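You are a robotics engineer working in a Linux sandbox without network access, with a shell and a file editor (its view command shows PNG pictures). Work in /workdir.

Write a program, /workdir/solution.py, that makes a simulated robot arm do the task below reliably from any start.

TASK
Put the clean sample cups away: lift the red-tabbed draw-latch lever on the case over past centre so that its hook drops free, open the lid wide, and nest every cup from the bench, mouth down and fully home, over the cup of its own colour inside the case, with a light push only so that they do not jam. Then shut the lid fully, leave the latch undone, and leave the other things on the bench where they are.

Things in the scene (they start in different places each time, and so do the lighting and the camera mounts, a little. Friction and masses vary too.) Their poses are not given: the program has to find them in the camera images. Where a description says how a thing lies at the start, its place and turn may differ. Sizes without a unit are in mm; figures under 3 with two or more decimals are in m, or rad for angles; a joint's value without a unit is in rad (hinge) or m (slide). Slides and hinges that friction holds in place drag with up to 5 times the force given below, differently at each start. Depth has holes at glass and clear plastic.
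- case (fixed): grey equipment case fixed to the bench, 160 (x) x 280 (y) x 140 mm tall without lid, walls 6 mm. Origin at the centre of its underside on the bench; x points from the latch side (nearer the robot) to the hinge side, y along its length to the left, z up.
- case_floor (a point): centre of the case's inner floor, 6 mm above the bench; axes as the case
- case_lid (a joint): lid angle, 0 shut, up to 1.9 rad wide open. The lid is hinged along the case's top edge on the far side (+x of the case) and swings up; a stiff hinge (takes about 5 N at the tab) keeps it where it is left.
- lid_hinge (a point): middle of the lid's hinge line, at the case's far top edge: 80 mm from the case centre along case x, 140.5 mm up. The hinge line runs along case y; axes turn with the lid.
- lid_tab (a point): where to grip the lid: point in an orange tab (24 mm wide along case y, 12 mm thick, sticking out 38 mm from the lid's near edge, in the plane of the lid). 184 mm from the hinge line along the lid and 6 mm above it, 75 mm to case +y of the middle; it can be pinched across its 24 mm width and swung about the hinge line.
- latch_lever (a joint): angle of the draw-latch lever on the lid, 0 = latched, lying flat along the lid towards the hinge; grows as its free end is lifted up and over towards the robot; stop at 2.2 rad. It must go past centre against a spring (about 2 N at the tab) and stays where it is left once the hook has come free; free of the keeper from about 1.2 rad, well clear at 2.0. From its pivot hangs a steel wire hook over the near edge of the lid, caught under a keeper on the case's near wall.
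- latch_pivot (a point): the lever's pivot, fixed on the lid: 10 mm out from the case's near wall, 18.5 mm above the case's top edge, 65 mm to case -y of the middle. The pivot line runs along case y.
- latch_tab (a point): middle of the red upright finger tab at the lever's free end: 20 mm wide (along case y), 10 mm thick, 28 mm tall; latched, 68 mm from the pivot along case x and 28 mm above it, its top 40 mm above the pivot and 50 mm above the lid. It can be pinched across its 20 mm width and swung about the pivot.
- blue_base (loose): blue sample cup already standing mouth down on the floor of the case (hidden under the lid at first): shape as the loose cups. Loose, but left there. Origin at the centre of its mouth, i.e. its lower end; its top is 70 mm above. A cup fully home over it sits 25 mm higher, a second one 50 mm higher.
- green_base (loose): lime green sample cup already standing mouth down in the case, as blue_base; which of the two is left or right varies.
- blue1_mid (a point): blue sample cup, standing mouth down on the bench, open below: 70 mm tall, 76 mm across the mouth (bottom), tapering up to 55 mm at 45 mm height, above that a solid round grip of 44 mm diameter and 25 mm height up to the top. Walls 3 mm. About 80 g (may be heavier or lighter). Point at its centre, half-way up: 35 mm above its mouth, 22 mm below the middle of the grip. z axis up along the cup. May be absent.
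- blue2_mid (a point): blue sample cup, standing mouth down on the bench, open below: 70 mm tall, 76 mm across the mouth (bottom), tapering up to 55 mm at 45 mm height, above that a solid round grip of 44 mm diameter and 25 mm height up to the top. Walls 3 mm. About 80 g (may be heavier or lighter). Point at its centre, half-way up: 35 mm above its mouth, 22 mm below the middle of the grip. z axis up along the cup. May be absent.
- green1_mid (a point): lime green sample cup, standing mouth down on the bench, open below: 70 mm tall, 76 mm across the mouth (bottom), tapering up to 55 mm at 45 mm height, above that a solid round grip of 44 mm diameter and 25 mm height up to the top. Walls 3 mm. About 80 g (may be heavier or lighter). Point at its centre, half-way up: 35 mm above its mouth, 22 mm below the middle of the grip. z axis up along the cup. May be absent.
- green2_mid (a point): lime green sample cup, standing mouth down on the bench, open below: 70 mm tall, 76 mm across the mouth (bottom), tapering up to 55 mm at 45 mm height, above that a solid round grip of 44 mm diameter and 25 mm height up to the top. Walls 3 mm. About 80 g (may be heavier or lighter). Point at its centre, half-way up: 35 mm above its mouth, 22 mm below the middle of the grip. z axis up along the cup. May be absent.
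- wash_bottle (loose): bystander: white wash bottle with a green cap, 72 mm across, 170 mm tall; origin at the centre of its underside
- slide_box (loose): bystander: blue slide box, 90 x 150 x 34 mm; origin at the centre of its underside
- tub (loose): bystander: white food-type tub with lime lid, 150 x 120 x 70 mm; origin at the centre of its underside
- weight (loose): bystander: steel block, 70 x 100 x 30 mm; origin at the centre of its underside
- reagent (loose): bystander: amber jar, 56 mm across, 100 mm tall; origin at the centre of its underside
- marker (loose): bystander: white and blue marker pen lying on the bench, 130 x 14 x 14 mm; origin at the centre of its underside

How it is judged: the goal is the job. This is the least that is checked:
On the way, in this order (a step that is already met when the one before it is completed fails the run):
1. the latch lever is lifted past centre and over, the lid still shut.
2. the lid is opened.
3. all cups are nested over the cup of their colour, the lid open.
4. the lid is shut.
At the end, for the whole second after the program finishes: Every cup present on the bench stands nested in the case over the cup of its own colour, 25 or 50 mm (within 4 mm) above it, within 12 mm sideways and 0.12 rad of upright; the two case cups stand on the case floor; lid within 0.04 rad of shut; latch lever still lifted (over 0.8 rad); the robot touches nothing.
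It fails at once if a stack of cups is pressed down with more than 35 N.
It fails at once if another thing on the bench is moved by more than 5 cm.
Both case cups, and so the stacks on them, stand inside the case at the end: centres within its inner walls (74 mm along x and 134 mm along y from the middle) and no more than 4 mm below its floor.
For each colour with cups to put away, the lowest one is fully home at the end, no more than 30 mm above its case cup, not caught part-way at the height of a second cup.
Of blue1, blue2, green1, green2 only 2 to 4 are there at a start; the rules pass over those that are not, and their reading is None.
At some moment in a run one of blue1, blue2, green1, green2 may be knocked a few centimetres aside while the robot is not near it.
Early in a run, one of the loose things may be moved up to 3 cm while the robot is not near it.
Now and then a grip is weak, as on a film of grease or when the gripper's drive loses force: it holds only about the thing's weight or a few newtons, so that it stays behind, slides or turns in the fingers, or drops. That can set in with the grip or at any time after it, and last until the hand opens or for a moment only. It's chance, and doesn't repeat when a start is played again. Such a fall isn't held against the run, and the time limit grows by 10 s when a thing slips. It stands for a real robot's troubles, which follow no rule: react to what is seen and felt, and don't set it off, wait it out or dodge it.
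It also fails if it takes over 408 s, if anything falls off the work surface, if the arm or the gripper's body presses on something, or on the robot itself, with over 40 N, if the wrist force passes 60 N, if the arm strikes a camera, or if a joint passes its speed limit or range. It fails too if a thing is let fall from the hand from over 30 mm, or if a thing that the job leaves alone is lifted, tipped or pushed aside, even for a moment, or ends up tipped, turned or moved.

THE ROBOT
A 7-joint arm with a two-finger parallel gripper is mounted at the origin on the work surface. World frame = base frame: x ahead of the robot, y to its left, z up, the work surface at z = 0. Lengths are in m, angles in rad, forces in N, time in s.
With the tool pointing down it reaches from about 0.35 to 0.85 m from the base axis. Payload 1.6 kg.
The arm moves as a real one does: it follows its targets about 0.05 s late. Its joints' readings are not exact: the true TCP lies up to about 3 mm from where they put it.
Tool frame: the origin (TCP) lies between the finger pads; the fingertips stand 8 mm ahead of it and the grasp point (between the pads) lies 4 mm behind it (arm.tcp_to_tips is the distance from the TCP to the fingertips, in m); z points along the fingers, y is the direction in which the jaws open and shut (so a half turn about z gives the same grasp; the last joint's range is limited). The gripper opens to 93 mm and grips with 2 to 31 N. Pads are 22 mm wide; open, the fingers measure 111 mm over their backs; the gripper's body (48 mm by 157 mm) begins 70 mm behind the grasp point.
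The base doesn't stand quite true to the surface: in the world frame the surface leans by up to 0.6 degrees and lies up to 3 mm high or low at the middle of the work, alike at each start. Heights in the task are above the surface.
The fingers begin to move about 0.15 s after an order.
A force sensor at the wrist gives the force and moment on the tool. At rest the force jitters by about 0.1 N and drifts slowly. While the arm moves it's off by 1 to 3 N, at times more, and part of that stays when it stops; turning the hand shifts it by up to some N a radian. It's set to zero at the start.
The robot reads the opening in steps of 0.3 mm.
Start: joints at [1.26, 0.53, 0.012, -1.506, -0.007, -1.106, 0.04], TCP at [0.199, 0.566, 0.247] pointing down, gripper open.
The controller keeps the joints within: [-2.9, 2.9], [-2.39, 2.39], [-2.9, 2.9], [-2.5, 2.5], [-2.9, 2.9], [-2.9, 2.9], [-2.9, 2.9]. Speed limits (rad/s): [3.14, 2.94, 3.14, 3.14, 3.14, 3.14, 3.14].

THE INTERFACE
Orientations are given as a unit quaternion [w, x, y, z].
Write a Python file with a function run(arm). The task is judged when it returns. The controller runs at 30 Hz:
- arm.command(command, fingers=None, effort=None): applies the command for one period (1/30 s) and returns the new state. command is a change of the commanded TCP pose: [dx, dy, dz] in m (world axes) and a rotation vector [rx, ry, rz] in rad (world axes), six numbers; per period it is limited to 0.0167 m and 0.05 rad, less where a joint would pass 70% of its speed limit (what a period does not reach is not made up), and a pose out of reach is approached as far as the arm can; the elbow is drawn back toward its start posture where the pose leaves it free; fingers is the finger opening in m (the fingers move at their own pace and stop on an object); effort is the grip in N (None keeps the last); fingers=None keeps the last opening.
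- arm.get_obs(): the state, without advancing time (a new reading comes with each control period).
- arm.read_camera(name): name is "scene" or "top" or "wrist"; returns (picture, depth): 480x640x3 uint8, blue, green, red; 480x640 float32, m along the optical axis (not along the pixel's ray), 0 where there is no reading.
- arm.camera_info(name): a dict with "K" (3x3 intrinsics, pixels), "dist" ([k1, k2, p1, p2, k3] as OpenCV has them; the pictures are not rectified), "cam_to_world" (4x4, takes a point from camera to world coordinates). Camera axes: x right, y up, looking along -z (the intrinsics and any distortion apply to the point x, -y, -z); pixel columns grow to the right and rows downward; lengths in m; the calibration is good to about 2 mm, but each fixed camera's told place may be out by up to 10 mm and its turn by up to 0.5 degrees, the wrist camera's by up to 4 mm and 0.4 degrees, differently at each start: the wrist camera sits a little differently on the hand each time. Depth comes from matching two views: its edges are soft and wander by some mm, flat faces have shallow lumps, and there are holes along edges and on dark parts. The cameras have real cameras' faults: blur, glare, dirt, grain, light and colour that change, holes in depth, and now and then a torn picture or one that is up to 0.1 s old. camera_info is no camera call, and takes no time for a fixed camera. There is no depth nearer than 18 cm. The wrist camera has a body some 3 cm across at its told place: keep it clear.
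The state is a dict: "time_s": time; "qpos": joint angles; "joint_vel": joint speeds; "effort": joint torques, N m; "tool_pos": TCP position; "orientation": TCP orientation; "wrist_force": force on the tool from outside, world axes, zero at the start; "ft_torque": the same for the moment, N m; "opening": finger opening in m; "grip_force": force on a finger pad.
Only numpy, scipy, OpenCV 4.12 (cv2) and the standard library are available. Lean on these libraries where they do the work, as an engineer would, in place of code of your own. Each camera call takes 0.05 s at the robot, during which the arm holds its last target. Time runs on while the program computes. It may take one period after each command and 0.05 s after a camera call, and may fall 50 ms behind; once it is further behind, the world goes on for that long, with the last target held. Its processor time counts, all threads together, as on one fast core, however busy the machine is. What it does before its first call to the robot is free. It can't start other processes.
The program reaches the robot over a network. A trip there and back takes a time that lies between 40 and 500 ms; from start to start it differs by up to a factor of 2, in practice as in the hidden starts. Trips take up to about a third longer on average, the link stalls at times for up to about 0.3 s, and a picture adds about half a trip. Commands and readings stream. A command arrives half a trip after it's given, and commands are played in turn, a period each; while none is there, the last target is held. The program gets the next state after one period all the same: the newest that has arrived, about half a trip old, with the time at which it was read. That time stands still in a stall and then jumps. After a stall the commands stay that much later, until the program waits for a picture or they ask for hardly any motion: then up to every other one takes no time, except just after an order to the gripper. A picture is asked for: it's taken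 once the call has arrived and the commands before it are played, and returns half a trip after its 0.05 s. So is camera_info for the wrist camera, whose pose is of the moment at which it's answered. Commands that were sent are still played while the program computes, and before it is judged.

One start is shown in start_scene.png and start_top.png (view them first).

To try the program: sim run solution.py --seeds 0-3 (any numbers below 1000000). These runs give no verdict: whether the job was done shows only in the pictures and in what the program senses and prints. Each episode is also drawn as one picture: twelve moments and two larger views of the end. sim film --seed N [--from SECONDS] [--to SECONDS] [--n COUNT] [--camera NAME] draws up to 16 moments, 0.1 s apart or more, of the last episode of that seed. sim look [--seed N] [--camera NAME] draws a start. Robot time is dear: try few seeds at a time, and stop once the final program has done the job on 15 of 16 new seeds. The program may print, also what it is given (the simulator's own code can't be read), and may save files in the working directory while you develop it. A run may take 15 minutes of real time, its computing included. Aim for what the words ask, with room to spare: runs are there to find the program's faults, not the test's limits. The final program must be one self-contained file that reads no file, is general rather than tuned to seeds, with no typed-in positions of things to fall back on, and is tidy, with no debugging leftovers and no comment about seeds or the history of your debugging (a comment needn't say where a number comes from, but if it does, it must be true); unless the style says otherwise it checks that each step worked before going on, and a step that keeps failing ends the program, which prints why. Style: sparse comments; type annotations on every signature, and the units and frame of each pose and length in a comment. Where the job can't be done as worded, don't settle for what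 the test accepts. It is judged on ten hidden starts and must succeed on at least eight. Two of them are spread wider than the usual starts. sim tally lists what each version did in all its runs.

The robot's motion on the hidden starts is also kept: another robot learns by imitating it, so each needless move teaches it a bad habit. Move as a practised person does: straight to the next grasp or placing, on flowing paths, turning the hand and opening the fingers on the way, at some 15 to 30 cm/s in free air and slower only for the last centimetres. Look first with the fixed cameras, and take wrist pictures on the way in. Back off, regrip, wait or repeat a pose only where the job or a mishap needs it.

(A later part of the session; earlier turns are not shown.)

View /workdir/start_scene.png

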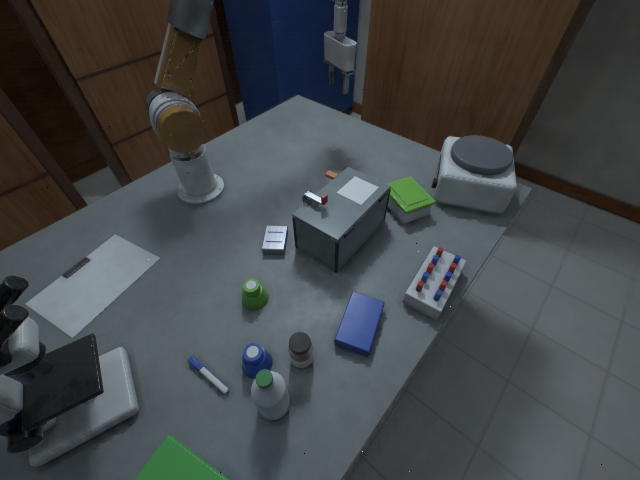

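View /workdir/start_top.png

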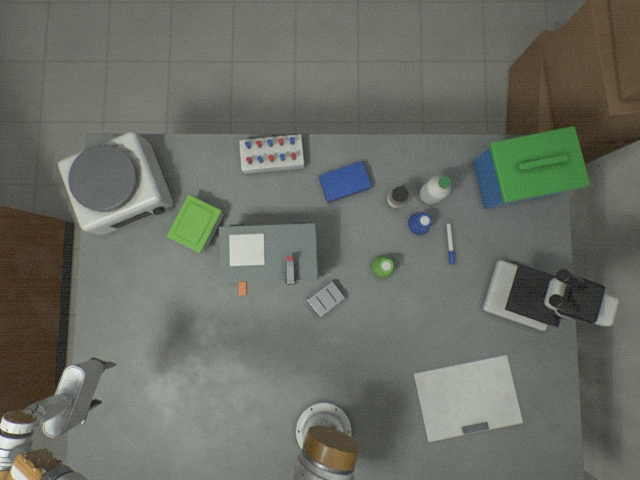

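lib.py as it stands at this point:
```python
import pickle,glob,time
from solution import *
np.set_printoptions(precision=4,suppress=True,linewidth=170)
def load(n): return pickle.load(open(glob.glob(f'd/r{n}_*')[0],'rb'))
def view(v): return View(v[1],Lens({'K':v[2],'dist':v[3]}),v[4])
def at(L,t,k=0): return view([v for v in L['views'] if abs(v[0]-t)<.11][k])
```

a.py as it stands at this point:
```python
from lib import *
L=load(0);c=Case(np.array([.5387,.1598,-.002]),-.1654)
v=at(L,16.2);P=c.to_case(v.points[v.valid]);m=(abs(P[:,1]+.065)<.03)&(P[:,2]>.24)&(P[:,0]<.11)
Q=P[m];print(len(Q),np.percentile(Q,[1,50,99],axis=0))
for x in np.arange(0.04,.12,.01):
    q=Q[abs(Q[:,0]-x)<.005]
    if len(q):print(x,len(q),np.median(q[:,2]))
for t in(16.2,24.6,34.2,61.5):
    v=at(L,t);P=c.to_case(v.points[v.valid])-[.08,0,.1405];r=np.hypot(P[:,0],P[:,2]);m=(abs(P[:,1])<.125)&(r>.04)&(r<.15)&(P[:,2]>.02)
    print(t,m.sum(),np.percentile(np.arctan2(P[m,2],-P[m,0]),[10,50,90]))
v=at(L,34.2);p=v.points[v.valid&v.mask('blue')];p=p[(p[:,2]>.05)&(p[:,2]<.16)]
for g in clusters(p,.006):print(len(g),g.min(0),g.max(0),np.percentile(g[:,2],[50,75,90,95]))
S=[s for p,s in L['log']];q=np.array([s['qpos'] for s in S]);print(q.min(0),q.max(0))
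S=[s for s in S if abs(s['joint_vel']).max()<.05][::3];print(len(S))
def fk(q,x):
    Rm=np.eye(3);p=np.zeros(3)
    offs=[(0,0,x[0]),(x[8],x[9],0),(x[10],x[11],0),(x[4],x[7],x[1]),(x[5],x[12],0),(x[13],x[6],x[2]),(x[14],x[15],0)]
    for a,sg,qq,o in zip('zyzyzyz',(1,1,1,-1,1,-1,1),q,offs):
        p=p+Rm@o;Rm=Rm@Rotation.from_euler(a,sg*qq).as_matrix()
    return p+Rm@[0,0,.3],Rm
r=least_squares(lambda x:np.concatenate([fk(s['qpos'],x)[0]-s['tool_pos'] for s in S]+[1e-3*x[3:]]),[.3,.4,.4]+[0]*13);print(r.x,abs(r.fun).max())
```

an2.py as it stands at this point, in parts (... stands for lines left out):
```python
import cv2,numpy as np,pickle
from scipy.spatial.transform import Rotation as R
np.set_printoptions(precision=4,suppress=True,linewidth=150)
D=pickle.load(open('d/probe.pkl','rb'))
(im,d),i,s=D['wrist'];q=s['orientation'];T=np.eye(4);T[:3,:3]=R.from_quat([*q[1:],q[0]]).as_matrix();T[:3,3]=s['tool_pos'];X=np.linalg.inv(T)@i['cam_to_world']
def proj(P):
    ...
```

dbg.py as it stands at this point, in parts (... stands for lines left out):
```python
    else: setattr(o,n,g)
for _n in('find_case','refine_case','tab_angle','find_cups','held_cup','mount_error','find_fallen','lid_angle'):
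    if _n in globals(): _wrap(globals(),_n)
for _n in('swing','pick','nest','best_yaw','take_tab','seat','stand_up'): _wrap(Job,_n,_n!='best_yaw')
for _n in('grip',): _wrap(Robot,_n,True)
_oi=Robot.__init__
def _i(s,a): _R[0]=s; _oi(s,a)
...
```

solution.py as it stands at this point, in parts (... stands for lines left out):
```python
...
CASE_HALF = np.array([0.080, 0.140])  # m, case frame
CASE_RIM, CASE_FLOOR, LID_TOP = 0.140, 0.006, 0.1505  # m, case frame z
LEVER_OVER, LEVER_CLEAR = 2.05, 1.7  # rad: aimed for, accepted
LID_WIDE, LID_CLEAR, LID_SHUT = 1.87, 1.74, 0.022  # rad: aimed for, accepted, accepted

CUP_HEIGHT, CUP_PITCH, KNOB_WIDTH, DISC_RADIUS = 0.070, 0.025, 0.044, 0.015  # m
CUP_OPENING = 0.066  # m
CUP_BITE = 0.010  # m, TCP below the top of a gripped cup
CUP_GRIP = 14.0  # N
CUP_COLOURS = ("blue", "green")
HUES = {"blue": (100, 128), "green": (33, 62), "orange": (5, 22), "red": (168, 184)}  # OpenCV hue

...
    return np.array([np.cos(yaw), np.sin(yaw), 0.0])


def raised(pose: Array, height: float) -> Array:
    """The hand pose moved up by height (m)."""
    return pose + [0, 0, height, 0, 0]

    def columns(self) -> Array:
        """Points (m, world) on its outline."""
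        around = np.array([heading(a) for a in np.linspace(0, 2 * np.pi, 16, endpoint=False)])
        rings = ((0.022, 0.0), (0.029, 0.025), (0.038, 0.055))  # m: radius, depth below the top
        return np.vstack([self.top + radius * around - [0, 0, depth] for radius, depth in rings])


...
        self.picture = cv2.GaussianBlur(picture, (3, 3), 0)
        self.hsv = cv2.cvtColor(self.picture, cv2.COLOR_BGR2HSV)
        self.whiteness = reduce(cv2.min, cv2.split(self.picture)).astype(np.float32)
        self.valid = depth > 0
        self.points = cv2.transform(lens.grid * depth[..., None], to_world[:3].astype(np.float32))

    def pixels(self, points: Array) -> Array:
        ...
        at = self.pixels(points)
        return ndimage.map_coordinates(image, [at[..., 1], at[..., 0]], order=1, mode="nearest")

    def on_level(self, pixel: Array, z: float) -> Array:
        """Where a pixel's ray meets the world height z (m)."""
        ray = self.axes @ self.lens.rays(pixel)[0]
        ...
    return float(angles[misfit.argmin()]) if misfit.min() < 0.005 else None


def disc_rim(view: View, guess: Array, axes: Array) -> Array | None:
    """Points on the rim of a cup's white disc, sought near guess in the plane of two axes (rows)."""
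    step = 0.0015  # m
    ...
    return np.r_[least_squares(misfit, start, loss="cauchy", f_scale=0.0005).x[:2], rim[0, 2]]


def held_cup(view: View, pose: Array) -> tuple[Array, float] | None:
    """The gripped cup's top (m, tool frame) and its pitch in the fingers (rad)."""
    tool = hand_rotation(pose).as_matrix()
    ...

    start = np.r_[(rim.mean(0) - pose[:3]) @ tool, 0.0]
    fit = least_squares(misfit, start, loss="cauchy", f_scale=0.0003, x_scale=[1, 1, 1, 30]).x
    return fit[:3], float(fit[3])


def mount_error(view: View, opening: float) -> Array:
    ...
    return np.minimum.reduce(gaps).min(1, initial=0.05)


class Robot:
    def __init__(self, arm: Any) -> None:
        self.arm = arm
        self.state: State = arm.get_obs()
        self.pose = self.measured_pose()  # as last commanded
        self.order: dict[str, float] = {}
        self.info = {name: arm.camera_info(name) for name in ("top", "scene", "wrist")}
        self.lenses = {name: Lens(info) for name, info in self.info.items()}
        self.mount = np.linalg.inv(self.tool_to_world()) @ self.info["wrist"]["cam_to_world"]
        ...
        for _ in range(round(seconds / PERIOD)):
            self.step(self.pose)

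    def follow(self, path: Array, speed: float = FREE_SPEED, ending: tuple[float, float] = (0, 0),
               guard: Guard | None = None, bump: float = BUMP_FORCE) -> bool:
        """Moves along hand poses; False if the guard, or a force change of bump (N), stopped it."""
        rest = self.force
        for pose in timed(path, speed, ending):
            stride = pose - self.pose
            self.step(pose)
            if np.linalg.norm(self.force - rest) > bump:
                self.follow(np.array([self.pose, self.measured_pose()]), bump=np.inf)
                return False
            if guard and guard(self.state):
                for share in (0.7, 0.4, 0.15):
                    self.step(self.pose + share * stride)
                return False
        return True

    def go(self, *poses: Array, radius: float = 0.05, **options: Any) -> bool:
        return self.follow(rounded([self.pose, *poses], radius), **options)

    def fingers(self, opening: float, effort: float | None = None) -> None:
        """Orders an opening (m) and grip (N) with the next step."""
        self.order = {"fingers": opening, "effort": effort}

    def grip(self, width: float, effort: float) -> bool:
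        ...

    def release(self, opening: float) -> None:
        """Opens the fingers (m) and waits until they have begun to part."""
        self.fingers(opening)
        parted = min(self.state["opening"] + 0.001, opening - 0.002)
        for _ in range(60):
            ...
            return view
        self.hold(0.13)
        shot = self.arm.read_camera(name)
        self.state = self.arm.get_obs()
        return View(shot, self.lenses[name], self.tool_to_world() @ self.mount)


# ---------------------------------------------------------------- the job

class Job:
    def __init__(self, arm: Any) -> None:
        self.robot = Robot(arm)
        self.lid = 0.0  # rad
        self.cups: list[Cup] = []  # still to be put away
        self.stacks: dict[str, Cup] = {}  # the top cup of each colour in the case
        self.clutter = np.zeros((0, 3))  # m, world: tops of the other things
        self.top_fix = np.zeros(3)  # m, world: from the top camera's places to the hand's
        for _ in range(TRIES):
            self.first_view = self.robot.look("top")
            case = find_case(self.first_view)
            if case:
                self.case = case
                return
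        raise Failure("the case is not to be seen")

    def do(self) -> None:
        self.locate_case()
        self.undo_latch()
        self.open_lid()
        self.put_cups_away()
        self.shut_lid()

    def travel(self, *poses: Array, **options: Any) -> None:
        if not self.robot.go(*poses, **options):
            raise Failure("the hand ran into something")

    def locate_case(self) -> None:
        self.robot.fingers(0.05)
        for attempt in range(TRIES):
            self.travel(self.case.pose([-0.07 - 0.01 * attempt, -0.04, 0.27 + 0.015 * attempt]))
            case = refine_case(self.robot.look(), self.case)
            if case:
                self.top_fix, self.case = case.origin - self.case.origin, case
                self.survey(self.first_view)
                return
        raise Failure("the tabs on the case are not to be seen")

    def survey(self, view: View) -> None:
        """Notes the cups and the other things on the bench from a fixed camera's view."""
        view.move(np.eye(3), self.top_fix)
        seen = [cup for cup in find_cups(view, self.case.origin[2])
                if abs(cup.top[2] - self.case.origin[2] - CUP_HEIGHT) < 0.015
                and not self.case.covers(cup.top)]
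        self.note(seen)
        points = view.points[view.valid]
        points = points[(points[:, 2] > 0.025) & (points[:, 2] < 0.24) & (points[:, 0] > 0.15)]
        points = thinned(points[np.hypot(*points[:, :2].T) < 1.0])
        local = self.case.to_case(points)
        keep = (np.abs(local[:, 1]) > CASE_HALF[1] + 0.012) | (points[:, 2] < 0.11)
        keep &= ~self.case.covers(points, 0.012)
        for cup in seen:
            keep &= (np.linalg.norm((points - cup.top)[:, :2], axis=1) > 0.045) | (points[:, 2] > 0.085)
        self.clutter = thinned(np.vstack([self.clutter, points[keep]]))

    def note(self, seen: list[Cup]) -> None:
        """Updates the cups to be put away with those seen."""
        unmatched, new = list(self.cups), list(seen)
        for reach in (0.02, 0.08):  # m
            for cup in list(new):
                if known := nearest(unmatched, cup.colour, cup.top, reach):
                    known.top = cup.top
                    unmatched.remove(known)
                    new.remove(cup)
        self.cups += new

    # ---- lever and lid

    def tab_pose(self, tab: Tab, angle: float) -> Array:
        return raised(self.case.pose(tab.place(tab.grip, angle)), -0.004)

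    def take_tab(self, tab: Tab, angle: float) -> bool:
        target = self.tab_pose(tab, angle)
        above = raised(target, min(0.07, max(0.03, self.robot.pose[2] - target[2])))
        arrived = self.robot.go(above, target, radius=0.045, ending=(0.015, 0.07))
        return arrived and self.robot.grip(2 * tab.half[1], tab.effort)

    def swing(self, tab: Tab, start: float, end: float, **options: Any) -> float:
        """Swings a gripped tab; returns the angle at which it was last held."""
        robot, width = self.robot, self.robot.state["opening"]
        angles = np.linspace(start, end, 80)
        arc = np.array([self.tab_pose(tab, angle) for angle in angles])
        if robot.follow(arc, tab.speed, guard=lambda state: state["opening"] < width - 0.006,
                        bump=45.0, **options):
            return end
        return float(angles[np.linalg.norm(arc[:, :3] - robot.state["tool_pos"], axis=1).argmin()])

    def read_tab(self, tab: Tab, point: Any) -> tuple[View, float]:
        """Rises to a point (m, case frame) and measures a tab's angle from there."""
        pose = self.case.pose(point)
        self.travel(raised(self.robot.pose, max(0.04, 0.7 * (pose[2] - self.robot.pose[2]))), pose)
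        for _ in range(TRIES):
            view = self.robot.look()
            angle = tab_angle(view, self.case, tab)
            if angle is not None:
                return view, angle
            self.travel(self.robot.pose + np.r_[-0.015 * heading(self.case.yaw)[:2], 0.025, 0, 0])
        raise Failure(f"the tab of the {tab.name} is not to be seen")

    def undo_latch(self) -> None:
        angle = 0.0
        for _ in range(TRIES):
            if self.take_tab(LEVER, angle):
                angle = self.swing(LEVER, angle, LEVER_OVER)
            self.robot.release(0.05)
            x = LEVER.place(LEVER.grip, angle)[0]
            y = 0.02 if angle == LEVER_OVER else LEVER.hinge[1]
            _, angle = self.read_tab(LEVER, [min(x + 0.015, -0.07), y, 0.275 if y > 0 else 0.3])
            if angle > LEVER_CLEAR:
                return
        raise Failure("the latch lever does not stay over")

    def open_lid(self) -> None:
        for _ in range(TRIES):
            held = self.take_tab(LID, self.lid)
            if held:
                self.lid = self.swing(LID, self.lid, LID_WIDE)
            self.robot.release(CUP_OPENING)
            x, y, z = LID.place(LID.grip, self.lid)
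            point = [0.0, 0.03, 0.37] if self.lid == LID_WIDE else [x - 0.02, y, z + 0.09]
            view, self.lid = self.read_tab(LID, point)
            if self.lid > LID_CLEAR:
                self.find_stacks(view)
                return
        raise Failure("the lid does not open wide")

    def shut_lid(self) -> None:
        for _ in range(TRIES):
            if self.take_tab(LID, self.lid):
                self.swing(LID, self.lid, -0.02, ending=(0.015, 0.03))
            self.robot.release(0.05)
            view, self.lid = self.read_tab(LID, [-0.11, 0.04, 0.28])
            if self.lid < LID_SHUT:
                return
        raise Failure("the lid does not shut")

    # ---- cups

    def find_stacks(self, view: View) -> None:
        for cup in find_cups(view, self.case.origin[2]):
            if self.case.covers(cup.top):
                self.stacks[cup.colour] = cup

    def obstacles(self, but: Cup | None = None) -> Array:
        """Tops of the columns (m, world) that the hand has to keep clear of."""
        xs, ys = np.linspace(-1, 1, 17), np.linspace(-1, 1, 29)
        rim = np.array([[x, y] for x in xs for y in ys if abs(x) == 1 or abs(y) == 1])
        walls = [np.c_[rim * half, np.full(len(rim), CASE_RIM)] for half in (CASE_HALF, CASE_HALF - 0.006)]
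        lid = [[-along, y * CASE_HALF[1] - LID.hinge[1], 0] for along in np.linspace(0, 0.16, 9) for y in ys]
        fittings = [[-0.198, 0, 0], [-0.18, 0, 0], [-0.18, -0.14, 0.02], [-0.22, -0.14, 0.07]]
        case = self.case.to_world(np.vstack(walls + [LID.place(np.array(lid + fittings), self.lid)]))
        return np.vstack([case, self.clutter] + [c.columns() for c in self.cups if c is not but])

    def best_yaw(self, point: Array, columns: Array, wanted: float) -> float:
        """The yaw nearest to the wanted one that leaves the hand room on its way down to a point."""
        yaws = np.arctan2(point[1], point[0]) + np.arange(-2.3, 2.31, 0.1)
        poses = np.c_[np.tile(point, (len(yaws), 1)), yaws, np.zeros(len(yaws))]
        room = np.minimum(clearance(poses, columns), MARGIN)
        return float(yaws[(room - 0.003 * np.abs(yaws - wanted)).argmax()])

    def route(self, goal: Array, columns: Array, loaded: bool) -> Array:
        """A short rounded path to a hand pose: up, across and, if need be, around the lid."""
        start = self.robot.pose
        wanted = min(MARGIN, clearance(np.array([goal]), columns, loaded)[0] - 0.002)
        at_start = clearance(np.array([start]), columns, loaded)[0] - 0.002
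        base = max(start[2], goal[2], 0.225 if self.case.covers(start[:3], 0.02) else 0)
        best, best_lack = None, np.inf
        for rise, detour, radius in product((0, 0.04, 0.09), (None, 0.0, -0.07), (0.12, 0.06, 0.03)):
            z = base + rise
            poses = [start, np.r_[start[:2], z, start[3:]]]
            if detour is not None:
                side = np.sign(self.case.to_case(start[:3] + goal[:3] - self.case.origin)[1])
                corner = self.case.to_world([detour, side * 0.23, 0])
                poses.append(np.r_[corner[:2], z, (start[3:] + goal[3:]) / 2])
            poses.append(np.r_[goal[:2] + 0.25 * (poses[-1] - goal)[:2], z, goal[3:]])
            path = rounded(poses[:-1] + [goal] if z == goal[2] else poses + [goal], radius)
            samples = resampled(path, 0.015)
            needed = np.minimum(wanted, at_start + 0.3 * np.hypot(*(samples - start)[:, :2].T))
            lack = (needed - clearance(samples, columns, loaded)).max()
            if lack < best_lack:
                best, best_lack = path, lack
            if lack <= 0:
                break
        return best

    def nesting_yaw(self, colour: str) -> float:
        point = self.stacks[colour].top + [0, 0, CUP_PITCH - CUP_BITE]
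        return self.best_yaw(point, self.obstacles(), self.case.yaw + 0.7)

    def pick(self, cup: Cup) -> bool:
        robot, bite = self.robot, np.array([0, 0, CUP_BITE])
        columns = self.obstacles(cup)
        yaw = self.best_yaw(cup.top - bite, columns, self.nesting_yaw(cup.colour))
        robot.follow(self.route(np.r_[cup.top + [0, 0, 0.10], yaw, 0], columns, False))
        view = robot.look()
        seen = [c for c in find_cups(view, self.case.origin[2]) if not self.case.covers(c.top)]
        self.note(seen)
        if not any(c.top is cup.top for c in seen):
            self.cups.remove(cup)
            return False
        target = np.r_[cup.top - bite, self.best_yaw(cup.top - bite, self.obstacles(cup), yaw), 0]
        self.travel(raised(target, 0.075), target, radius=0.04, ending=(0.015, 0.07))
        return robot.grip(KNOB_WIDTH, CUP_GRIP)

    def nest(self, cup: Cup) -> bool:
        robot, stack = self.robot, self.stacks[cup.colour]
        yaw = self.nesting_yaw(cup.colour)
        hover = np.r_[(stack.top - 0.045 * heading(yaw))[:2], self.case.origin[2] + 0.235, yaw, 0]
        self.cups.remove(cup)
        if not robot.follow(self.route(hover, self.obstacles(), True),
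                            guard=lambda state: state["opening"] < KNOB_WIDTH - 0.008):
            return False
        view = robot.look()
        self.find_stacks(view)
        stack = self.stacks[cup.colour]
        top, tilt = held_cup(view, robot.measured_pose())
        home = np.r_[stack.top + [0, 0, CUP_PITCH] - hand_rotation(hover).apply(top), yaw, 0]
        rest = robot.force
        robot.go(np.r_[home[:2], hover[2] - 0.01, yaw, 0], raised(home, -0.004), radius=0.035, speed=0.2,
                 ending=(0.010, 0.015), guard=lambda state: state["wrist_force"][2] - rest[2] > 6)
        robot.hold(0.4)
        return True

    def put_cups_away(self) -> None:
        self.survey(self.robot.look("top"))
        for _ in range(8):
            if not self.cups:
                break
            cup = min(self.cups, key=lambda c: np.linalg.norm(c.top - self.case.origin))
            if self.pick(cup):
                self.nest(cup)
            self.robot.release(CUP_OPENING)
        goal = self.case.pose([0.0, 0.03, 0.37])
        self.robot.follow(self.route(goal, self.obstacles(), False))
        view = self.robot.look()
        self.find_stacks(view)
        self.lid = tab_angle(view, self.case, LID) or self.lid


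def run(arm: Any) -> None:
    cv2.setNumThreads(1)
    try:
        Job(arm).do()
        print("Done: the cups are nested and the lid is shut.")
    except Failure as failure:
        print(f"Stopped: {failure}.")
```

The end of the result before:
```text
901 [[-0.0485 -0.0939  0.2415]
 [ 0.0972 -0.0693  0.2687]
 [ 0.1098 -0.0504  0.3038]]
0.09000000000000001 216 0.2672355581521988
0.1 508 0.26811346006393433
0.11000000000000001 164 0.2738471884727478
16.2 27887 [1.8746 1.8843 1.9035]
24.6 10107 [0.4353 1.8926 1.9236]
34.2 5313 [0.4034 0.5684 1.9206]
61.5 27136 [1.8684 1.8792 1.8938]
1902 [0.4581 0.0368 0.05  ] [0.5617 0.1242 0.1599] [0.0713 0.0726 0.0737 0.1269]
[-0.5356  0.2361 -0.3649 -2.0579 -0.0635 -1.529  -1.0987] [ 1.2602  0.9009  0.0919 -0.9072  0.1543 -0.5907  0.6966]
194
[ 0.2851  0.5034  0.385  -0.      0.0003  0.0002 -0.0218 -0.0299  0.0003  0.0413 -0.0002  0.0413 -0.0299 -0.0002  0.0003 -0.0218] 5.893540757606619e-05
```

```bash
cd /workdir; python3 - <<'E'
s=open('solution.py').read()
def rep(a,b):
    global s
    assert s.count(a)==1,a
    s=s.replace(a,b)
def span(a,b,new):
    global s
    i=s.index(a); j=s.index(b,i); s=s[:i]+new+s[j:]
rep("CUP_GRIP = 14.0  # N\n","CARRY_GRIP = 22.0  # N\nSEAT_GRIP = 6.0  # N: the fingers slide on a cup before they can press it hard\n")
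rep("TRIES = 4\n","TRIES = 4\nMISHAPS = 8\n")
rep("LID_SHUT = 1.87, 1.74, 0.022","LID_SHUT = 1.87, 1.76, 0.02")
rep("        self.valid = depth > 0\n","""        kernel = np.ones((3, 3), np.uint8)
        jump = cv2.dilate(depth, kernel) - cv2.erode(np.where(depth > 0, depth, np.float32(9)), kernel)
        self.valid = (depth > 0) & (jump < 0.01 + 0.025 * depth)
""")
span("def disc_rim(","def held_cup(",'''def open_lid_angle(view: View, case: Case) -> float | None:
    """The angle of the lid's inner face, if the lid stands about upright or further back."""
    x, y, z = (case.to_case(view.points[::3, ::3][view.valid[::3, ::3]]) - LID.hinge * [1, 0, 1]).T
    face = (x > -0.02) & (z > 0.035) & (np.hypot(x, z) < 0.15) & (np.abs(y) < 0.125)
    return float(np.median(np.arctan2(z[face], -x[face]))) if face.sum() > 150 else None


def disc_rim(view: View, guess: Array, axes: Array) -> Array | None:
    """Points on the rim of a cup's white disc, sought near guess in the plane of two axes (rows)."""
    grid = np.stack(np.meshgrid(*[np.arange(-26, 27) * 0.0015] * 2), -1)  # m
    radius = np.linalg.norm(grid[13:-13, 13:-13], axis=-1)
    pattern = np.clip((DISC_RADIUS - radius) / 0.003, -0.5, 0.5).astype(np.float32)
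    patch = view.sample(view.whiteness, guess + grid @ axes)
    match = cv2.matchTemplate(patch, pattern, cv2.TM_CCOEFF_NORMED)
    _, score, _, (column, row) = cv2.minMaxLoc(match)
    if score < 0.6:
        return None
    middle = guess + grid[row + 13, column + 13] @ axes
    spokes = circle(36)[:, :2] @ axes
    radii = np.arange(0.009, 0.021, 0.0002)  # m
    profiles = view.sample(view.whiteness, middle + spokes[:, None] * radii[:, None])
    fall = ndimage.gaussian_filter1d(profiles, 3, axis=1, order=1)
    return middle + spokes * radii[fall.argmin(1), None]


def rim_centre(rim: Array) -> Array:
    """The centre of level rim points, with little heed to stray ones."""
    def misfit(guess: Array) -> Array:
        return np.linalg.norm(rim[:, :2] - guess[:2], axis=1) - guess[2]
    start = np.r_[rim[:, :2].mean(0), DISC_RADIUS]
    return np.r_[least_squares(misfit, start, loss="cauchy", f_scale=0.0005).x[:2], rim[0, 2]]


def top_guesses(view: View, mask: Array, bench: float) -> Iterator[Array]:
    """Where cup tops may be: at holes in a colour's mask and on its small high patches."""
    height = view.points[..., 2] - bench
    high = view.valid & (height > 0.05) & (height < 0.16)
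    contours, tree = cv2.findContours(mask.astype(np.uint8), cv2.RETR_CCOMP, cv2.CHAIN_APPROX_SIMPLE)
    for i, contour in enumerate(contours):
        if tree[0, i, 3] >= 0 and cv2.contourArea(contour) > 40:
            x, y, width, rows = cv2.boundingRect(contour)
            points = view.points[y:y + rows, x:x + width][high[y:y + rows, x:x + width]]
            if len(points) > width * rows / 3:
                yield np.median(points, axis=0).astype(float)
    points = view.points[high & mask]
    for group in clusters(points[np.hypot(*points[:, :2].T) < 1.0], 0.006):
        if len(group) >= 15 and 0.028 < np.ptp(group[:, :2], axis=0).max() < 0.1:
            z = np.percentile(group[:, 2], 90)
            crown = group[group[:, 2] > z - 0.008, :2]
            yield np.r_[(crown.min(0) + crown.max(0)) / 2, z].astype(float)


def cup_top(view: View, mask: Array, guess: Array) -> Array | None:
    """The middle of a level white disc near guess that is ringed by the mask's colour."""
    top = guess
    for _ in range(2):
        rim = disc_rim(view, top, np.eye(3)[:2])
        if rim is None:
            return None
        top = rim_centre(rim)
        face = view.points_at(top + np.vstack([radius * circle(12) for radius in (0.004, 0.008, 0.011)]))
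        if len(face) < 8:
            return None
        top = view.on_level(view.pixels(top), float(np.median(face[:, 2])))
    ringed = view.sample(mask.astype(np.float32), top + 0.0195 * circle(24)).mean() > 0.45
    return top if ringed and np.ptp(np.percentile(face[:, 2], [15, 85])) < 0.010 else None


def find_cups(view: View, bench: float) -> list[Cup]:
    """Upright cups, alone or on top of a stack; bench is the bench's world height (m)."""
    cups: list[Cup] = []
    for colour in CUP_COLOURS:
        mask = view.mask(colour)
        for guess in top_guesses(view, mask, bench):
            if not nearest(cups, colour, guess, 0.04):
                top = cup_top(view, mask, guess)
                if top is not None:
                    cups.append(Cup(colour, top))
    return cups


''')
rep("    def on_level(",'''    def points_at(self, places: Array) -> Array:
        """The measured points where world points appear, less those without depth."""
        columns, rows = np.clip(np.rint(self.pixels(places)), 0, [639, 479]).astype(int).T
        return self.points[rows, columns][self.valid[rows, columns]]

    def on_level(''')
rep("def raised(",'''def circle(count: int) -> Array:
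    """Level unit vectors, evenly spread."""
    return np.array([heading(a) for a in np.linspace(0, 2 * np.pi, count, endpoint=False)])


def raised(''')
rep("        around = np.array([heading(a) for a in np.linspace(0, 2 * np.pi, 16, endpoint=False)])\n","")
rep("radius * around","radius * circle(16)")
rep("    return fit[:3], float(fit[3])\n","""    # The disc's apparent size tells its range only roughly, so only a clear slide is believed.
    z = fit[2] if abs(fit[2] + CUP_BITE) > 0.005 else -CUP_BITE
    return eye + (fit[:3] - eye) * (z - eye[2]) / (fit[2] - eye[2]), float(fit[3])
""")
span("    def follow(","    def go(",'''    def follow(self, path: Array, speed: float = FREE_SPEED, ending: tuple[float, float] = (0, 0),
               guard: Guard | None = None, bump: float = BUMP_FORCE) -> bool:
        """Moves along hand poses; False if the guard, or a force change of bump (N), stopped it."""
        rest = self.force
        for pose in timed(path, speed, ending):
            stride = pose - self.pose
            self.step(pose)
            if np.linalg.norm(self.force - rest) > bump:
                self.follow(np.array([self.pose, self.measured_pose()]), bump=np.inf)
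                return False
            if guard and guard(self.state):
                for share in (0.8, 0.6, 0.4, 0.2):
                    self.step(self.pose + share * stride)
                return False
        return True

''')
span("    def grip(","    def look(",'''    def wait(self, reading: Callable[[State], float], tolerance: float) -> None:
        """Holds still until three fresh readings in a row agree within tolerance."""
        readings: dict[float, float] = {}
        for _ in range(75):
            self.step(self.pose)
            readings[self.state["time_s"]] = reading(self.state)
            last = list(readings.values())[-3:]
            if len(last) == 3 and np.ptp(last) < tolerance:
                return

    def grip(self, width: float, effort: float) -> bool:
        """Closes the fingers; True if they come to rest on something of about this width (m)."""
        self.fingers(0.0, effort)
        parted = self.state["opening"] - 0.003
        self.wait(lambda state: state["opening"] if state["opening"] < parted else np.nan, 0.001)
        return abs(self.state["opening"] - width) < 0.005

    def release(self, opening: float) -> None:
        self.fingers(opening, CARRY_GRIP)
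        self.hold(0.23)

    def press(self, until: float, steps: int) -> bool:
        """Edges down, 2 mm at a time, until the upward force on the hand is over until (N)."""
        goal = self.pose[2]
        self.wait(lambda state: state["tool_pos"][2] if state["wrist_force"][2] > until
                  or state["tool_pos"][2] < goal + 0.0015 + abs(until) / 5000 else np.nan, 0.0004)
        for _ in range(steps):
            if self.force[2] > until:
                break
            self.go(raised(self.pose, -0.002), speed=0.03)
            self.hold(0.45)
        return bool(self.force[2] > until)

''')
rep("        self.state = self.arm.get_obs()\n        return","""        self.state = self.arm.get_obs()
        if np.linalg.norm(self.pose[:3] - self.state["tool_pos"]) > 0.008:
            self.pose = self.measured_pose()
        return""")
span("class Job:","def run(",'''class Job:
    def __init__(self, arm: Any) -> None:
        self.robot = Robot(arm)
        self.lid = 0.0  # rad
        self.cups: list[Cup] = []  # upright and still to be put away
        self.stacks: dict[str, Cup] = {}  # the top cup of each colour's stack in the case
        self.total = dict.fromkeys(CUP_COLOURS, 0)
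        self.nested = dict.fromkeys(CUP_COLOURS, 0)
        self.clutter = np.zeros((0, 3))  # m, world: tops of the other things
        self.top_fix = np.zeros(3)  # m, world: from the top camera's places to the hand's
        for _ in range(TRIES):
            self.first_view = self.robot.look("top")
            case = find_case(self.first_view)
            if case:
                self.case = case
                return
        raise Failure("the case is not to be seen")

    @property
    def bench(self) -> float:
        """The bench's height (m, world) under the case."""
        return float(self.case.origin[2])

    def do(self) -> None:
        self.locate_case()
        self.undo_latch()
        self.open_lid()
        self.put_cups_away()
        self.shut_lid()

    def travel(self, *poses: Array, **options: Any) -> None:
        if not self.robot.go(*poses, **options):
            raise Failure("the hand ran into something")

    def locate_case(self) -> None:
        self.robot.fingers(0.05)
        for attempt in range(TRIES):
            self.travel(self.case.pose([-0.07 - 0.01 * attempt, -0.04, 0.27 + 0.015 * attempt]))
            case = refine_case(self.robot.look(), self.case)
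            if case:
                self.top_fix, self.case = case.origin - self.case.origin, case
                self.survey(self.first_view)
                return
        raise Failure("the tabs on the case are not to be seen")

    # ---- lever and lid

    def tab_pose(self, tab: Tab, angle: float) -> Array:
        """The hand pose that grips a tab; far out, the hand leans to spare the arm's reach."""
        pose = self.case.pose(tab.place(tab.grip, angle))
        pose[4] = np.clip(3.0 * (np.hypot(*pose[:2]) - 0.75), 0.0, 0.5)
        pose[:3] += hand_rotation(pose).apply([0, 0, 0.004])
        return pose

    def take_tab(self, tab: Tab, angle: float) -> bool:
        target = self.tab_pose(tab, angle)
        above = raised(target, float(np.clip(self.robot.pose[2] - target[2], 0.025, 0.07)))
        arrived = self.robot.go(above, target, radius=0.045, ending=(0.012, 0.07))
        return arrived and self.robot.grip(2 * tab.half[1], tab.effort)

    def swing(self, tab: Tab, start: float, end: float, **options: Any) -> float:
        """Swings a gripped tab; returns the angle at which it was last held."""
        robot, width = self.robot, self.robot.state["opening"]
        angles = np.linspace(start, end, 80)
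        arc = np.array([self.tab_pose(tab, angle) for angle in angles])
        if robot.follow(arc, tab.speed, guard=lambda state: state["opening"] < width - 0.006,
                        bump=45.0, **options):
            return end
        return float(angles[np.linalg.norm(arc[:, :3] - robot.state["tool_pos"], axis=1).argmin()])

    def rise_to(self, pose: Array) -> None:
        self.travel(raised(self.robot.pose, max(0.03, 0.7 * (pose[2] - self.robot.pose[2]))), pose)

    def read_tab(self, tab: Tab, point: Any) -> float:
        """Rises to a point (m, case frame) and measures a tab's angle from there."""
        self.rise_to(self.case.pose(point))
        for _ in range(TRIES):
            angle = tab_angle(self.robot.look(), self.case, tab)
            if angle is not None:
                return max(angle, 0.0)
            self.travel(raised(self.robot.pose, 0.025))
        raise Failure(f"the tab of the {tab.name} is not to be seen")

    def read_lid(self) -> float:
        return self.read_tab(LID, LID.place(LID.grip, self.lid) + [-0.02, 0, 0.11])

    def undo_latch(self) -> None:
        angle = 0.0
        for _ in range(TRIES):
            if self.take_tab(LEVER, angle):
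                angle = self.swing(LEVER, angle, LEVER_OVER)
            self.robot.release(0.05)
            over = angle == LEVER_OVER
            angle = self.read_tab(LEVER, [-0.12, 0.02, 0.275] if over else [-0.09, -0.065, 0.3])
            if angle > LEVER_CLEAR:
                return
        raise Failure("the latch lever does not stay over")

    def open_lid(self) -> None:
        for _ in range(TRIES):
            if self.take_tab(LID, self.lid):
                self.lid = self.swing(LID, self.lid, LID_WIDE)
            self.robot.release(CUP_OPENING)
            if self.lid != LID_WIDE:
                self.lid = self.read_lid()
            if self.lid > LID_CLEAR:
                self.rise_to(self.inspection_pose())
                view = self.robot.look()
                self.lid = open_lid_angle(view, self.case) or self.read_tab(LID, [0.0, 0.075, 0.42])
                if self.lid > LID_CLEAR:
                    self.find_bases(view)
                    return
        raise Failure("the lid does not open wide")

    def shut_lid(self) -> None:
        robot = self.robot
        for _ in range(TRIES):
            if self.take_tab(LID, self.lid):
                rest = robot.force[2]
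                self.lid = self.swing(LID, self.lid, LID_HOME, ending=(0.012, 0.04))
                if self.lid == LID_HOME:
                    robot.press(min(max(robot.force[2], rest) + 5.0, rest + 28.0), 6)
            robot.release(0.05)
            self.lid = self.read_lid()
            if self.lid < LID_SHUT:
                return
        raise Failure("the lid does not shut")

    # ---- keeping track of the cups

    def inspection_pose(self) -> Array:
        return self.case.pose([0.0, 0.0, 0.31], NESTING_TURN)

    def survey(self, view: View) -> None:
        """Notes the cups and the other things on the bench from the top camera's view."""
        view.move(np.eye(3), self.top_fix)
        seen = self.note(find_cups(view, self.bench))
        points = view.points[view.valid]
        points = points[(points[:, 2] > 0.025) & (points[:, 2] < 0.24) & (points[:, 0] > 0.15)]
        points = thinned(points[np.hypot(*points[:, :2].T) < 1.0])
        keep = (np.abs(self.case.to_case(points)[:, 1]) > CASE_HALF[1] + 0.012) | (points[:, 2] < 0.11)
        keep &= ~self.case.covers(points, 0.012)
        for cup in seen:
            keep &= (np.linalg.norm((points - cup.top)[:, :2], axis=1) > 0.045) | (points[:, 2] > 0.085)
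        self.clutter = thinned(np.vstack([self.clutter, points[keep]]))

    def note(self, seen: list[Cup]) -> list[Cup]:
        """Updates the cups to be put away with those seen on the bench, and returns these."""
        seen = [cup for cup in seen if not self.case.covers(cup.top)
                and -0.015 < cup.top[2] - self.bench - CUP_HEIGHT < 0.045]
        unmatched, new, noted = list(self.cups), list(seen), []
        for reach in (0.02, 0.08):  # m
            for cup in list(new):
                if known := nearest(unmatched, cup.colour, cup.top, reach):
                    known.top = cup.top
                    noted.append(known)
                    unmatched.remove(known)
                    new.remove(cup)
        self.cups += new
        for colour in CUP_COLOURS:
            count = self.nested[colour] + sum(cup.colour == colour for cup in seen)
            self.total[colour] = max(self.total[colour], count)
        return noted + new

    def away(self, colour: str) -> int:
        """How many cups of a colour are not known to be standing about loose."""
        return self.total[colour] - sum(cup.colour == colour for cup in self.cups)

    def stack_height(self, nested: int) -> float:
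        """The world height (m) of a stack's top."""
        return self.bench + CASE_FLOOR + CUP_HEIGHT + nested * CUP_PITCH

    def find_bases(self, view: View) -> None:
        for _ in range(TRIES):
            for cup in find_cups(view, self.bench):
                if self.case.covers(cup.top):
                    top = view.on_level(view.pixels(cup.top), self.stack_height(0))
                    self.stacks[cup.colour] = Cup(cup.colour, top)
            if len(self.stacks) == len(CUP_COLOURS):
                return
            self.travel(self.robot.pose + [-0.01, 0.01, 0.01, 0, 0])
            view = self.robot.look()
        raise Failure("the cups in the case are not to be seen")

    def inspect(self) -> bool:
        """Counts the nested cups and notes any stray one in the case; True if both stacks show."""
        self.move_to(self.inspection_pose())
        view = self.robot.look()
        self.lid = open_lid_angle(view, self.case) or self.lid
        self.cups = [cup for cup in self.cups if not self.case.covers(cup.top)]
        seen = find_cups(view, self.bench)
        self.note(seen)
        strays = [cup for cup in seen if self.case.covers(cup.top)]
        shown = 0
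        for colour, stack in self.stacks.items():
            if cup := nearest(strays, colour, stack.top, 0.06):
                count = round((cup.top[2] - self.stack_height(0)) / CUP_PITCH)
                if count <= self.away(colour) and abs(cup.top[2] - self.stack_height(count)) < 0.008:
                    self.nested[colour] = count
                    stack.top = view.on_level(view.pixels(cup.top), self.stack_height(count))
                    strays.remove(cup)
                    shown += 1
                elif self.nested[colour] >= self.away(colour) > 0:
                    self.nested[colour] -= 1
                    stack.top = np.r_[stack.top[:2], self.stack_height(self.nested[colour])]
        self.cups += strays
        return shown == len(self.stacks)

    # ---- finding the way

    def obstacles(self, but: Cup | None = None) -> Array:
        """Tops of the columns (m, world) that the hand has to keep clear of."""
        xs, ys = np.linspace(-1, 1, 17), np.linspace(-1, 1, 29)
        rim = np.array([[x, y] for x in xs for y in ys if abs(x) == 1 or abs(y) == 1])
        walls = [np.c_[rim * half, np.full(len(rim), CASE_RIM)] for half in (CASE_HALF, CASE_HALF - 0.006)]
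        lid = [[-along, y * CASE_HALF[1] - LID.hinge[1], 0] for along in np.linspace(0, 0.16, 9) for y in ys]
        case = self.case.to_world(np.vstack(walls + [LID.place(np.array(lid + LID_FITTINGS), self.lid)]))
        return np.vstack([case, self.clutter] + [c.columns() for c in self.cups if c is not but])

    def best_yaw(self, point: Array, columns: Array, wanted: float) -> float:
        """The yaw nearest to the wanted one that leaves the hand room on its way down to a point."""
        yaws = wanted + np.arange(-40, 41) * 0.1
        yaws = yaws[np.abs(yaws - np.arctan2(point[1], point[0])) < YAW_RANGE]
        poses = np.c_[np.tile(point, (len(yaws), 1)), yaws, np.zeros(len(yaws))]
        room = np.minimum(clearance(poses, columns), MARGIN)
        return float(yaws[(room - 0.004 * np.abs(yaws - wanted)).argmax()])

    def route(self, goal: Array, loaded: bool) -> Array:
        """A short rounded path to a hand pose: up, across and, if need be, around the lid."""
        start, columns = self.robot.pose, self.obstacles()
        at_start, at_goal = clearance(np.array([start, goal]), columns, loaded) - 0.002
        over_wall = self.bench + CASE_RIM + MARGIN + (0.065 if loaded else 0.03)
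        crossing = self.case.covers(start[:3]) != self.case.covers(goal[:3])
        base = max(start[2], goal[2], over_wall if crossing else 0)
        best, best_lack = np.array([start, goal]), np.inf
        for rise, detour, radius in product((0, 0.02, 0.05, 0.1), (None, 0.0, -0.07), (0.12, 0.07, 0.035)):
            z = base + rise
            poses = [start, np.r_[start[:2], z, start[3:]]]
            if detour is not None:
                side = np.sign(self.case.to_case((start[:3] + goal[:3]) / 2)[1])
                corner = self.case.to_world([detour, side * 0.23, 0])
                poses.append(np.r_[corner[:2], z, (start[3:] + goal[3:]) / 2])
            if z > goal[2]:
                poses.append(np.r_[goal[:2], z, goal[3:]])
            path = rounded(poses + [goal], radius)
            samples = resampled(path, 0.015)
            needed = np.minimum(at_start + 0.2 * np.hypot(*(samples - start)[:, :2].T),
                                at_goal + 0.2 * np.hypot(*(samples - goal)[:, :2].T))
            lack = (np.minimum(needed, 0.8 * MARGIN) - clearance(samples, columns, loaded)).max()
            if lack < best_lack:
                best, best_lack = path, lack
            if lack <= 0:
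                break
        return best

    def move_to(self, goal: Array) -> None:
        if not self.robot.follow(self.route(goal, False)):
            raise Failure("the hand ran into something")

    def carry_to(self, goal: Array) -> bool:
        """Carries a cup to a hand pose; False if it is lost on the way."""
        return self.robot.follow(self.route(goal, True), guard=lost_cup)

    # ---- handling the cups

    def nesting_yaw(self, colour: str) -> float:
        point = self.stacks[colour].top + [0, 0, CUP_PITCH - CUP_BITE]
        return self.best_yaw(point, self.obstacles(), self.case.yaw + NESTING_TURN)

    def pick(self, cup: Cup) -> bool:
        robot, bite = self.robot, np.array([0, 0, CUP_BITE])
        columns = self.obstacles(cup)
        yaw = self.best_yaw(cup.top - bite, columns, self.nesting_yaw(cup.colour))
        self.move_to(np.r_[cup.top + [0, 0, 0.10], yaw, 0])
        for _ in range(2):
            seen = find_cups(robot.look(), self.bench)
            if stray := self.case.covers(cup.top) and nearest(seen, cup.colour, cup.top, 0.03):
                cup.top = stray.top
            if stray or cup in self.note(seen):
                break
        else:
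            self.cups.remove(cup)
            return False
        self.cups.remove(cup)
        target = np.r_[cup.top - bite, self.best_yaw(cup.top - bite, self.obstacles(), yaw), 0]
        arrived = robot.go(raised(target, 0.075), target, radius=0.04, ending=(0.012, 0.07))
        return arrived and robot.grip(KNOB_WIDTH, CARRY_GRIP)

    def lower(self, way: list[Array], home: Array) -> bool:
        """Lowers the held cup by way of hand poses until it is felt to rest at about home."""
        robot, rest = self.robot, self.robot.force[2]

        def ease_grip(state: State) -> bool:
            if robot.effort != SEAT_GRIP and robot.pose[2] < home[2] + 0.06:
                robot.fingers(0.0, SEAT_GRIP)
            return lost_cup(state)

        arrived = robot.go(*way, raised(home, -0.002), radius=0.015, speed=0.15, ending=(0.007, 0.03),
                           guard=ease_grip)
        return arrived and robot.press(rest + 3.5, 3)

    def nest(self, cup: Cup) -> bool:
        robot, stack = self.robot, self.stacks[cup.colour]
        hover = np.r_[stack.top + [0, 0, 0.025 + CUP_HEIGHT - CUP_BITE], self.nesting_yaw(cup.colour), 0]
        if not self.carry_to(hover):
            return False
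        held = held_cup(robot.look(), robot.measured_pose()) or held_cup(robot.look(), robot.measured_pose())
        if lost_cup(robot.state):
            return False
        top, tilt = held or (np.array([0, 0, -CUP_BITE]), 0.0)
        mouth = top + CUP_HEIGHT * np.array([np.sin(tilt), 0, np.cos(tilt)])
        tool, seated = hand_rotation(hover), stack.top + [0, 0, CUP_PITCH]
        home = np.r_[seated - tool.apply(top), hover[3:]]
        entry = (seated - tool.apply(mouth))[:2]
        if not self.lower([np.r_[entry, home[2] + height, home[3:]] for height in (0.05, 0.018)], home):
            return False
        stack.top = seated
        self.nested[cup.colour] += 1
        return True

    def recover(self) -> None:
        """Looks for a cup that is not where it was meant to be."""
        pose = self.robot.pose
        if not self.case.covers(pose[:3], 0.05):
            self.move_to(np.r_[pose[:2], max(pose[2], 0.22), pose[3], 0])
            self.note(find_cups(self.robot.look(), self.bench))
            if not self.missing():
                return
        self.inspect()
        if self.missing():
            self.survey(self.robot.look("top"))

    def missing(self) -> list[str]:
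        return [colour for colour in CUP_COLOURS if self.nested[colour] < self.away(colour)]

    def put_cups_away(self) -> None:
        self.survey(self.robot.look("top"))
        mishaps = 0
        while mishaps < MISHAPS:
            if self.cups:
                cup = min(self.cups, key=lambda c: np.linalg.norm(c.top - self.case.origin))
                done = self.pick(cup) and self.nest(cup)
                self.robot.release(CUP_OPENING)
                if not done:
                    mishaps += 1
                    self.recover()
                continue
            shown = self.inspect()
            if sum(self.nested.values()) < MOST_CUPS:
                self.note(find_cups(self.robot.look("scene"), self.bench))
            if shown and not self.cups and not self.missing():
                return
            mishaps += 1
        raise Failure("not every cup could be found and nested")


''')
rep("class Robot:",'''def lost_cup(state: State) -> bool:
    return bool(state["opening"] < KNOB_WIDTH - 0.012)


class Robot:''')
rep("        self.order: dict[str, float] = {}\n","        self.effort = CARRY_GRIP\n        self.order: dict[str, float] = {}\n")
rep('''        self.order = {"fingers": opening, "effort": effort}''','''        self.effort = effort
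        self.order = {"fingers": opening, "effort": effort}''')
rep("effort: float | None = None) -> None:","effort: float = CARRY_GRIP) -> None:")
rep("self.fingers(opening, CARRY_GRIP)","self.fingers(opening)")
rep("\nCUP_HEIGHT,","""LID_HOME = -0.01  # rad: a little past shut, so that the rim is felt
# m, from the lid's hinge with the lid shut: its tab, the lifted lever and the hook
LID_FITTINGS = [[-0.198, 0, 0], [-0.18, 0, 0], [-0.18, -0.14, 0.02], [-0.22, -0.14, 0.07],
                [-0.125, -0.12, -0.04], [-0.125, -0.14, -0.04], [-0.125, -0.16, -0.04]]
NESTING_TURN = 0.7  # rad from case x: keeps both the wrist camera and the gripper off the open lid

MOST_CUPS = 4
CUP_HEIGHT,""")
rep("TRIES = 4","YAW_RANGE = 2.3  # rad to either side of straight out from the base\nTRIES = 4")
open('solution.py','w').write(s)
E
sed -i "s/'lid_angle'/'open_lid_angle'/; s/for _n in('grip',)/for _n in('grip','press')/; s/'seat','stand_up'/'lower','stand_up','inspect','recover'/" dbg.py
cat > a.py <<'E'
from lib import *
L=load(0);c=Case(np.array([.5387,.1598,-.002]),-.1654)
for v in L['views'][1:]:
    w=view(v)
    if w.eye[2]>1:w.level()
    t=time.time();r=find_cups(w,-.002);print(round(v[0],1),round(time.time()-t,3),[(k.colour,k.top) for k in r],open_lid_angle(w,c),tab_angle(w,c,LID),tab_angle(w,c,LEVER))
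D=pickle.load(open('d/probe.pkl','rb'));s=View(D['scene'][0],Lens(D['scene'][1]),D['scene'][1]['cam_to_world']);s.level();print(find_cups(s,0))
E
python3 a.py
```

```text
0.0 0.097 [('blue', array([ 0.5044, -0.1687,  0.0719])), ('blue', array([ 0.5715, -0.3547,  0.0722])), ('green', array([ 0.4804, -0.302 ,  0.0667])), ('green', array([ 0.6858, -0.1017,  0.0687]))] None None None
4.3 0.01 [] None 0.0020000000000000018 -0.018
9.8 0.006 [] None 0.0020000000000000018 2.0180000000000002
16.2 0.073 [('blue', array([0.5332, 0.1008, 0.0695])), ('blue', array([ 0.5013, -0.1518,  0.0598])), ('green', array([0.5487, 0.2209, 0.0712]))] 1.884599552226271 1.8820000000000001 None
16.2 0.134 [('blue', array([ 0.4964, -0.1528,  0.0718])), ('blue', array([0.5288, 0.0983, 0.0727])), ('blue', array([ 0.5719, -0.3555,  0.0692])), ('green', array([ 0.4805, -0.3028,  0.0637])), ('green', array([ 0.6859, -0.1017,  0.0687]))] 1.8308882729576839 1.85 None
19.8 0.029 [('green', array([ 0.6946, -0.1028,  0.0662]))] None None None
24.6 0.068 [('blue', array([0.534 , 0.0978, 0.0724])), ('blue', array([ 0.502 , -0.1544,  0.0626])), ('green', array([0.5496, 0.2177, 0.0737]))] 1.909745475391771 None None
30.2 0.054 [('blue', array([ 0.5046, -0.1563,  0.066 ])), ('blue', array([ 0.5807, -0.359 ,  0.0639])), ('green', array([ 0.489 , -0.3056,  0.0643]))] None None None
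34.2 0.039 [('blue', array([0.5351, 0.0974, 0.0733])), ('green', array([0.5523, 0.22  , 0.0999]))] 1.9196936554093056 None None
40.0 0.044 [('blue', array([ 0.5825, -0.3598,  0.0657])), ('green', array([ 0.4907, -0.3063,  0.0661]))] None None None
45.1 0.055 [('blue', array([0.5339, 0.0995, 0.0971])), ('green', array([0.5511, 0.2206, 0.0989]))] 1.9093650450772472 None None
51.3 0.026 [('blue', array([ 0.5821, -0.3591,  0.0649]))] None None None
56.1 0.045 [('blue', array([0.5345, 0.0997, 0.0981])), ('green', array([0.5541, 0.2219, 0.1247]))] 1.9129039498413647 None None
61.5 0.049 [('blue', array([0.5342, 0.1042, 0.1219])), ('green', array([0.5531, 0.2249, 0.1237]))] 1.8792587595452646 1.8780000000000001 None
68.5 0.009 [] None -0.0019999999999999983 2.0300000000000002
[Cup(colour='blue', top=array([ 0.506 , -0.1709,  0.07  ])), Cup(colour='green', top=array([ 0.6864, -0.1   ,  0.0676]))]
```

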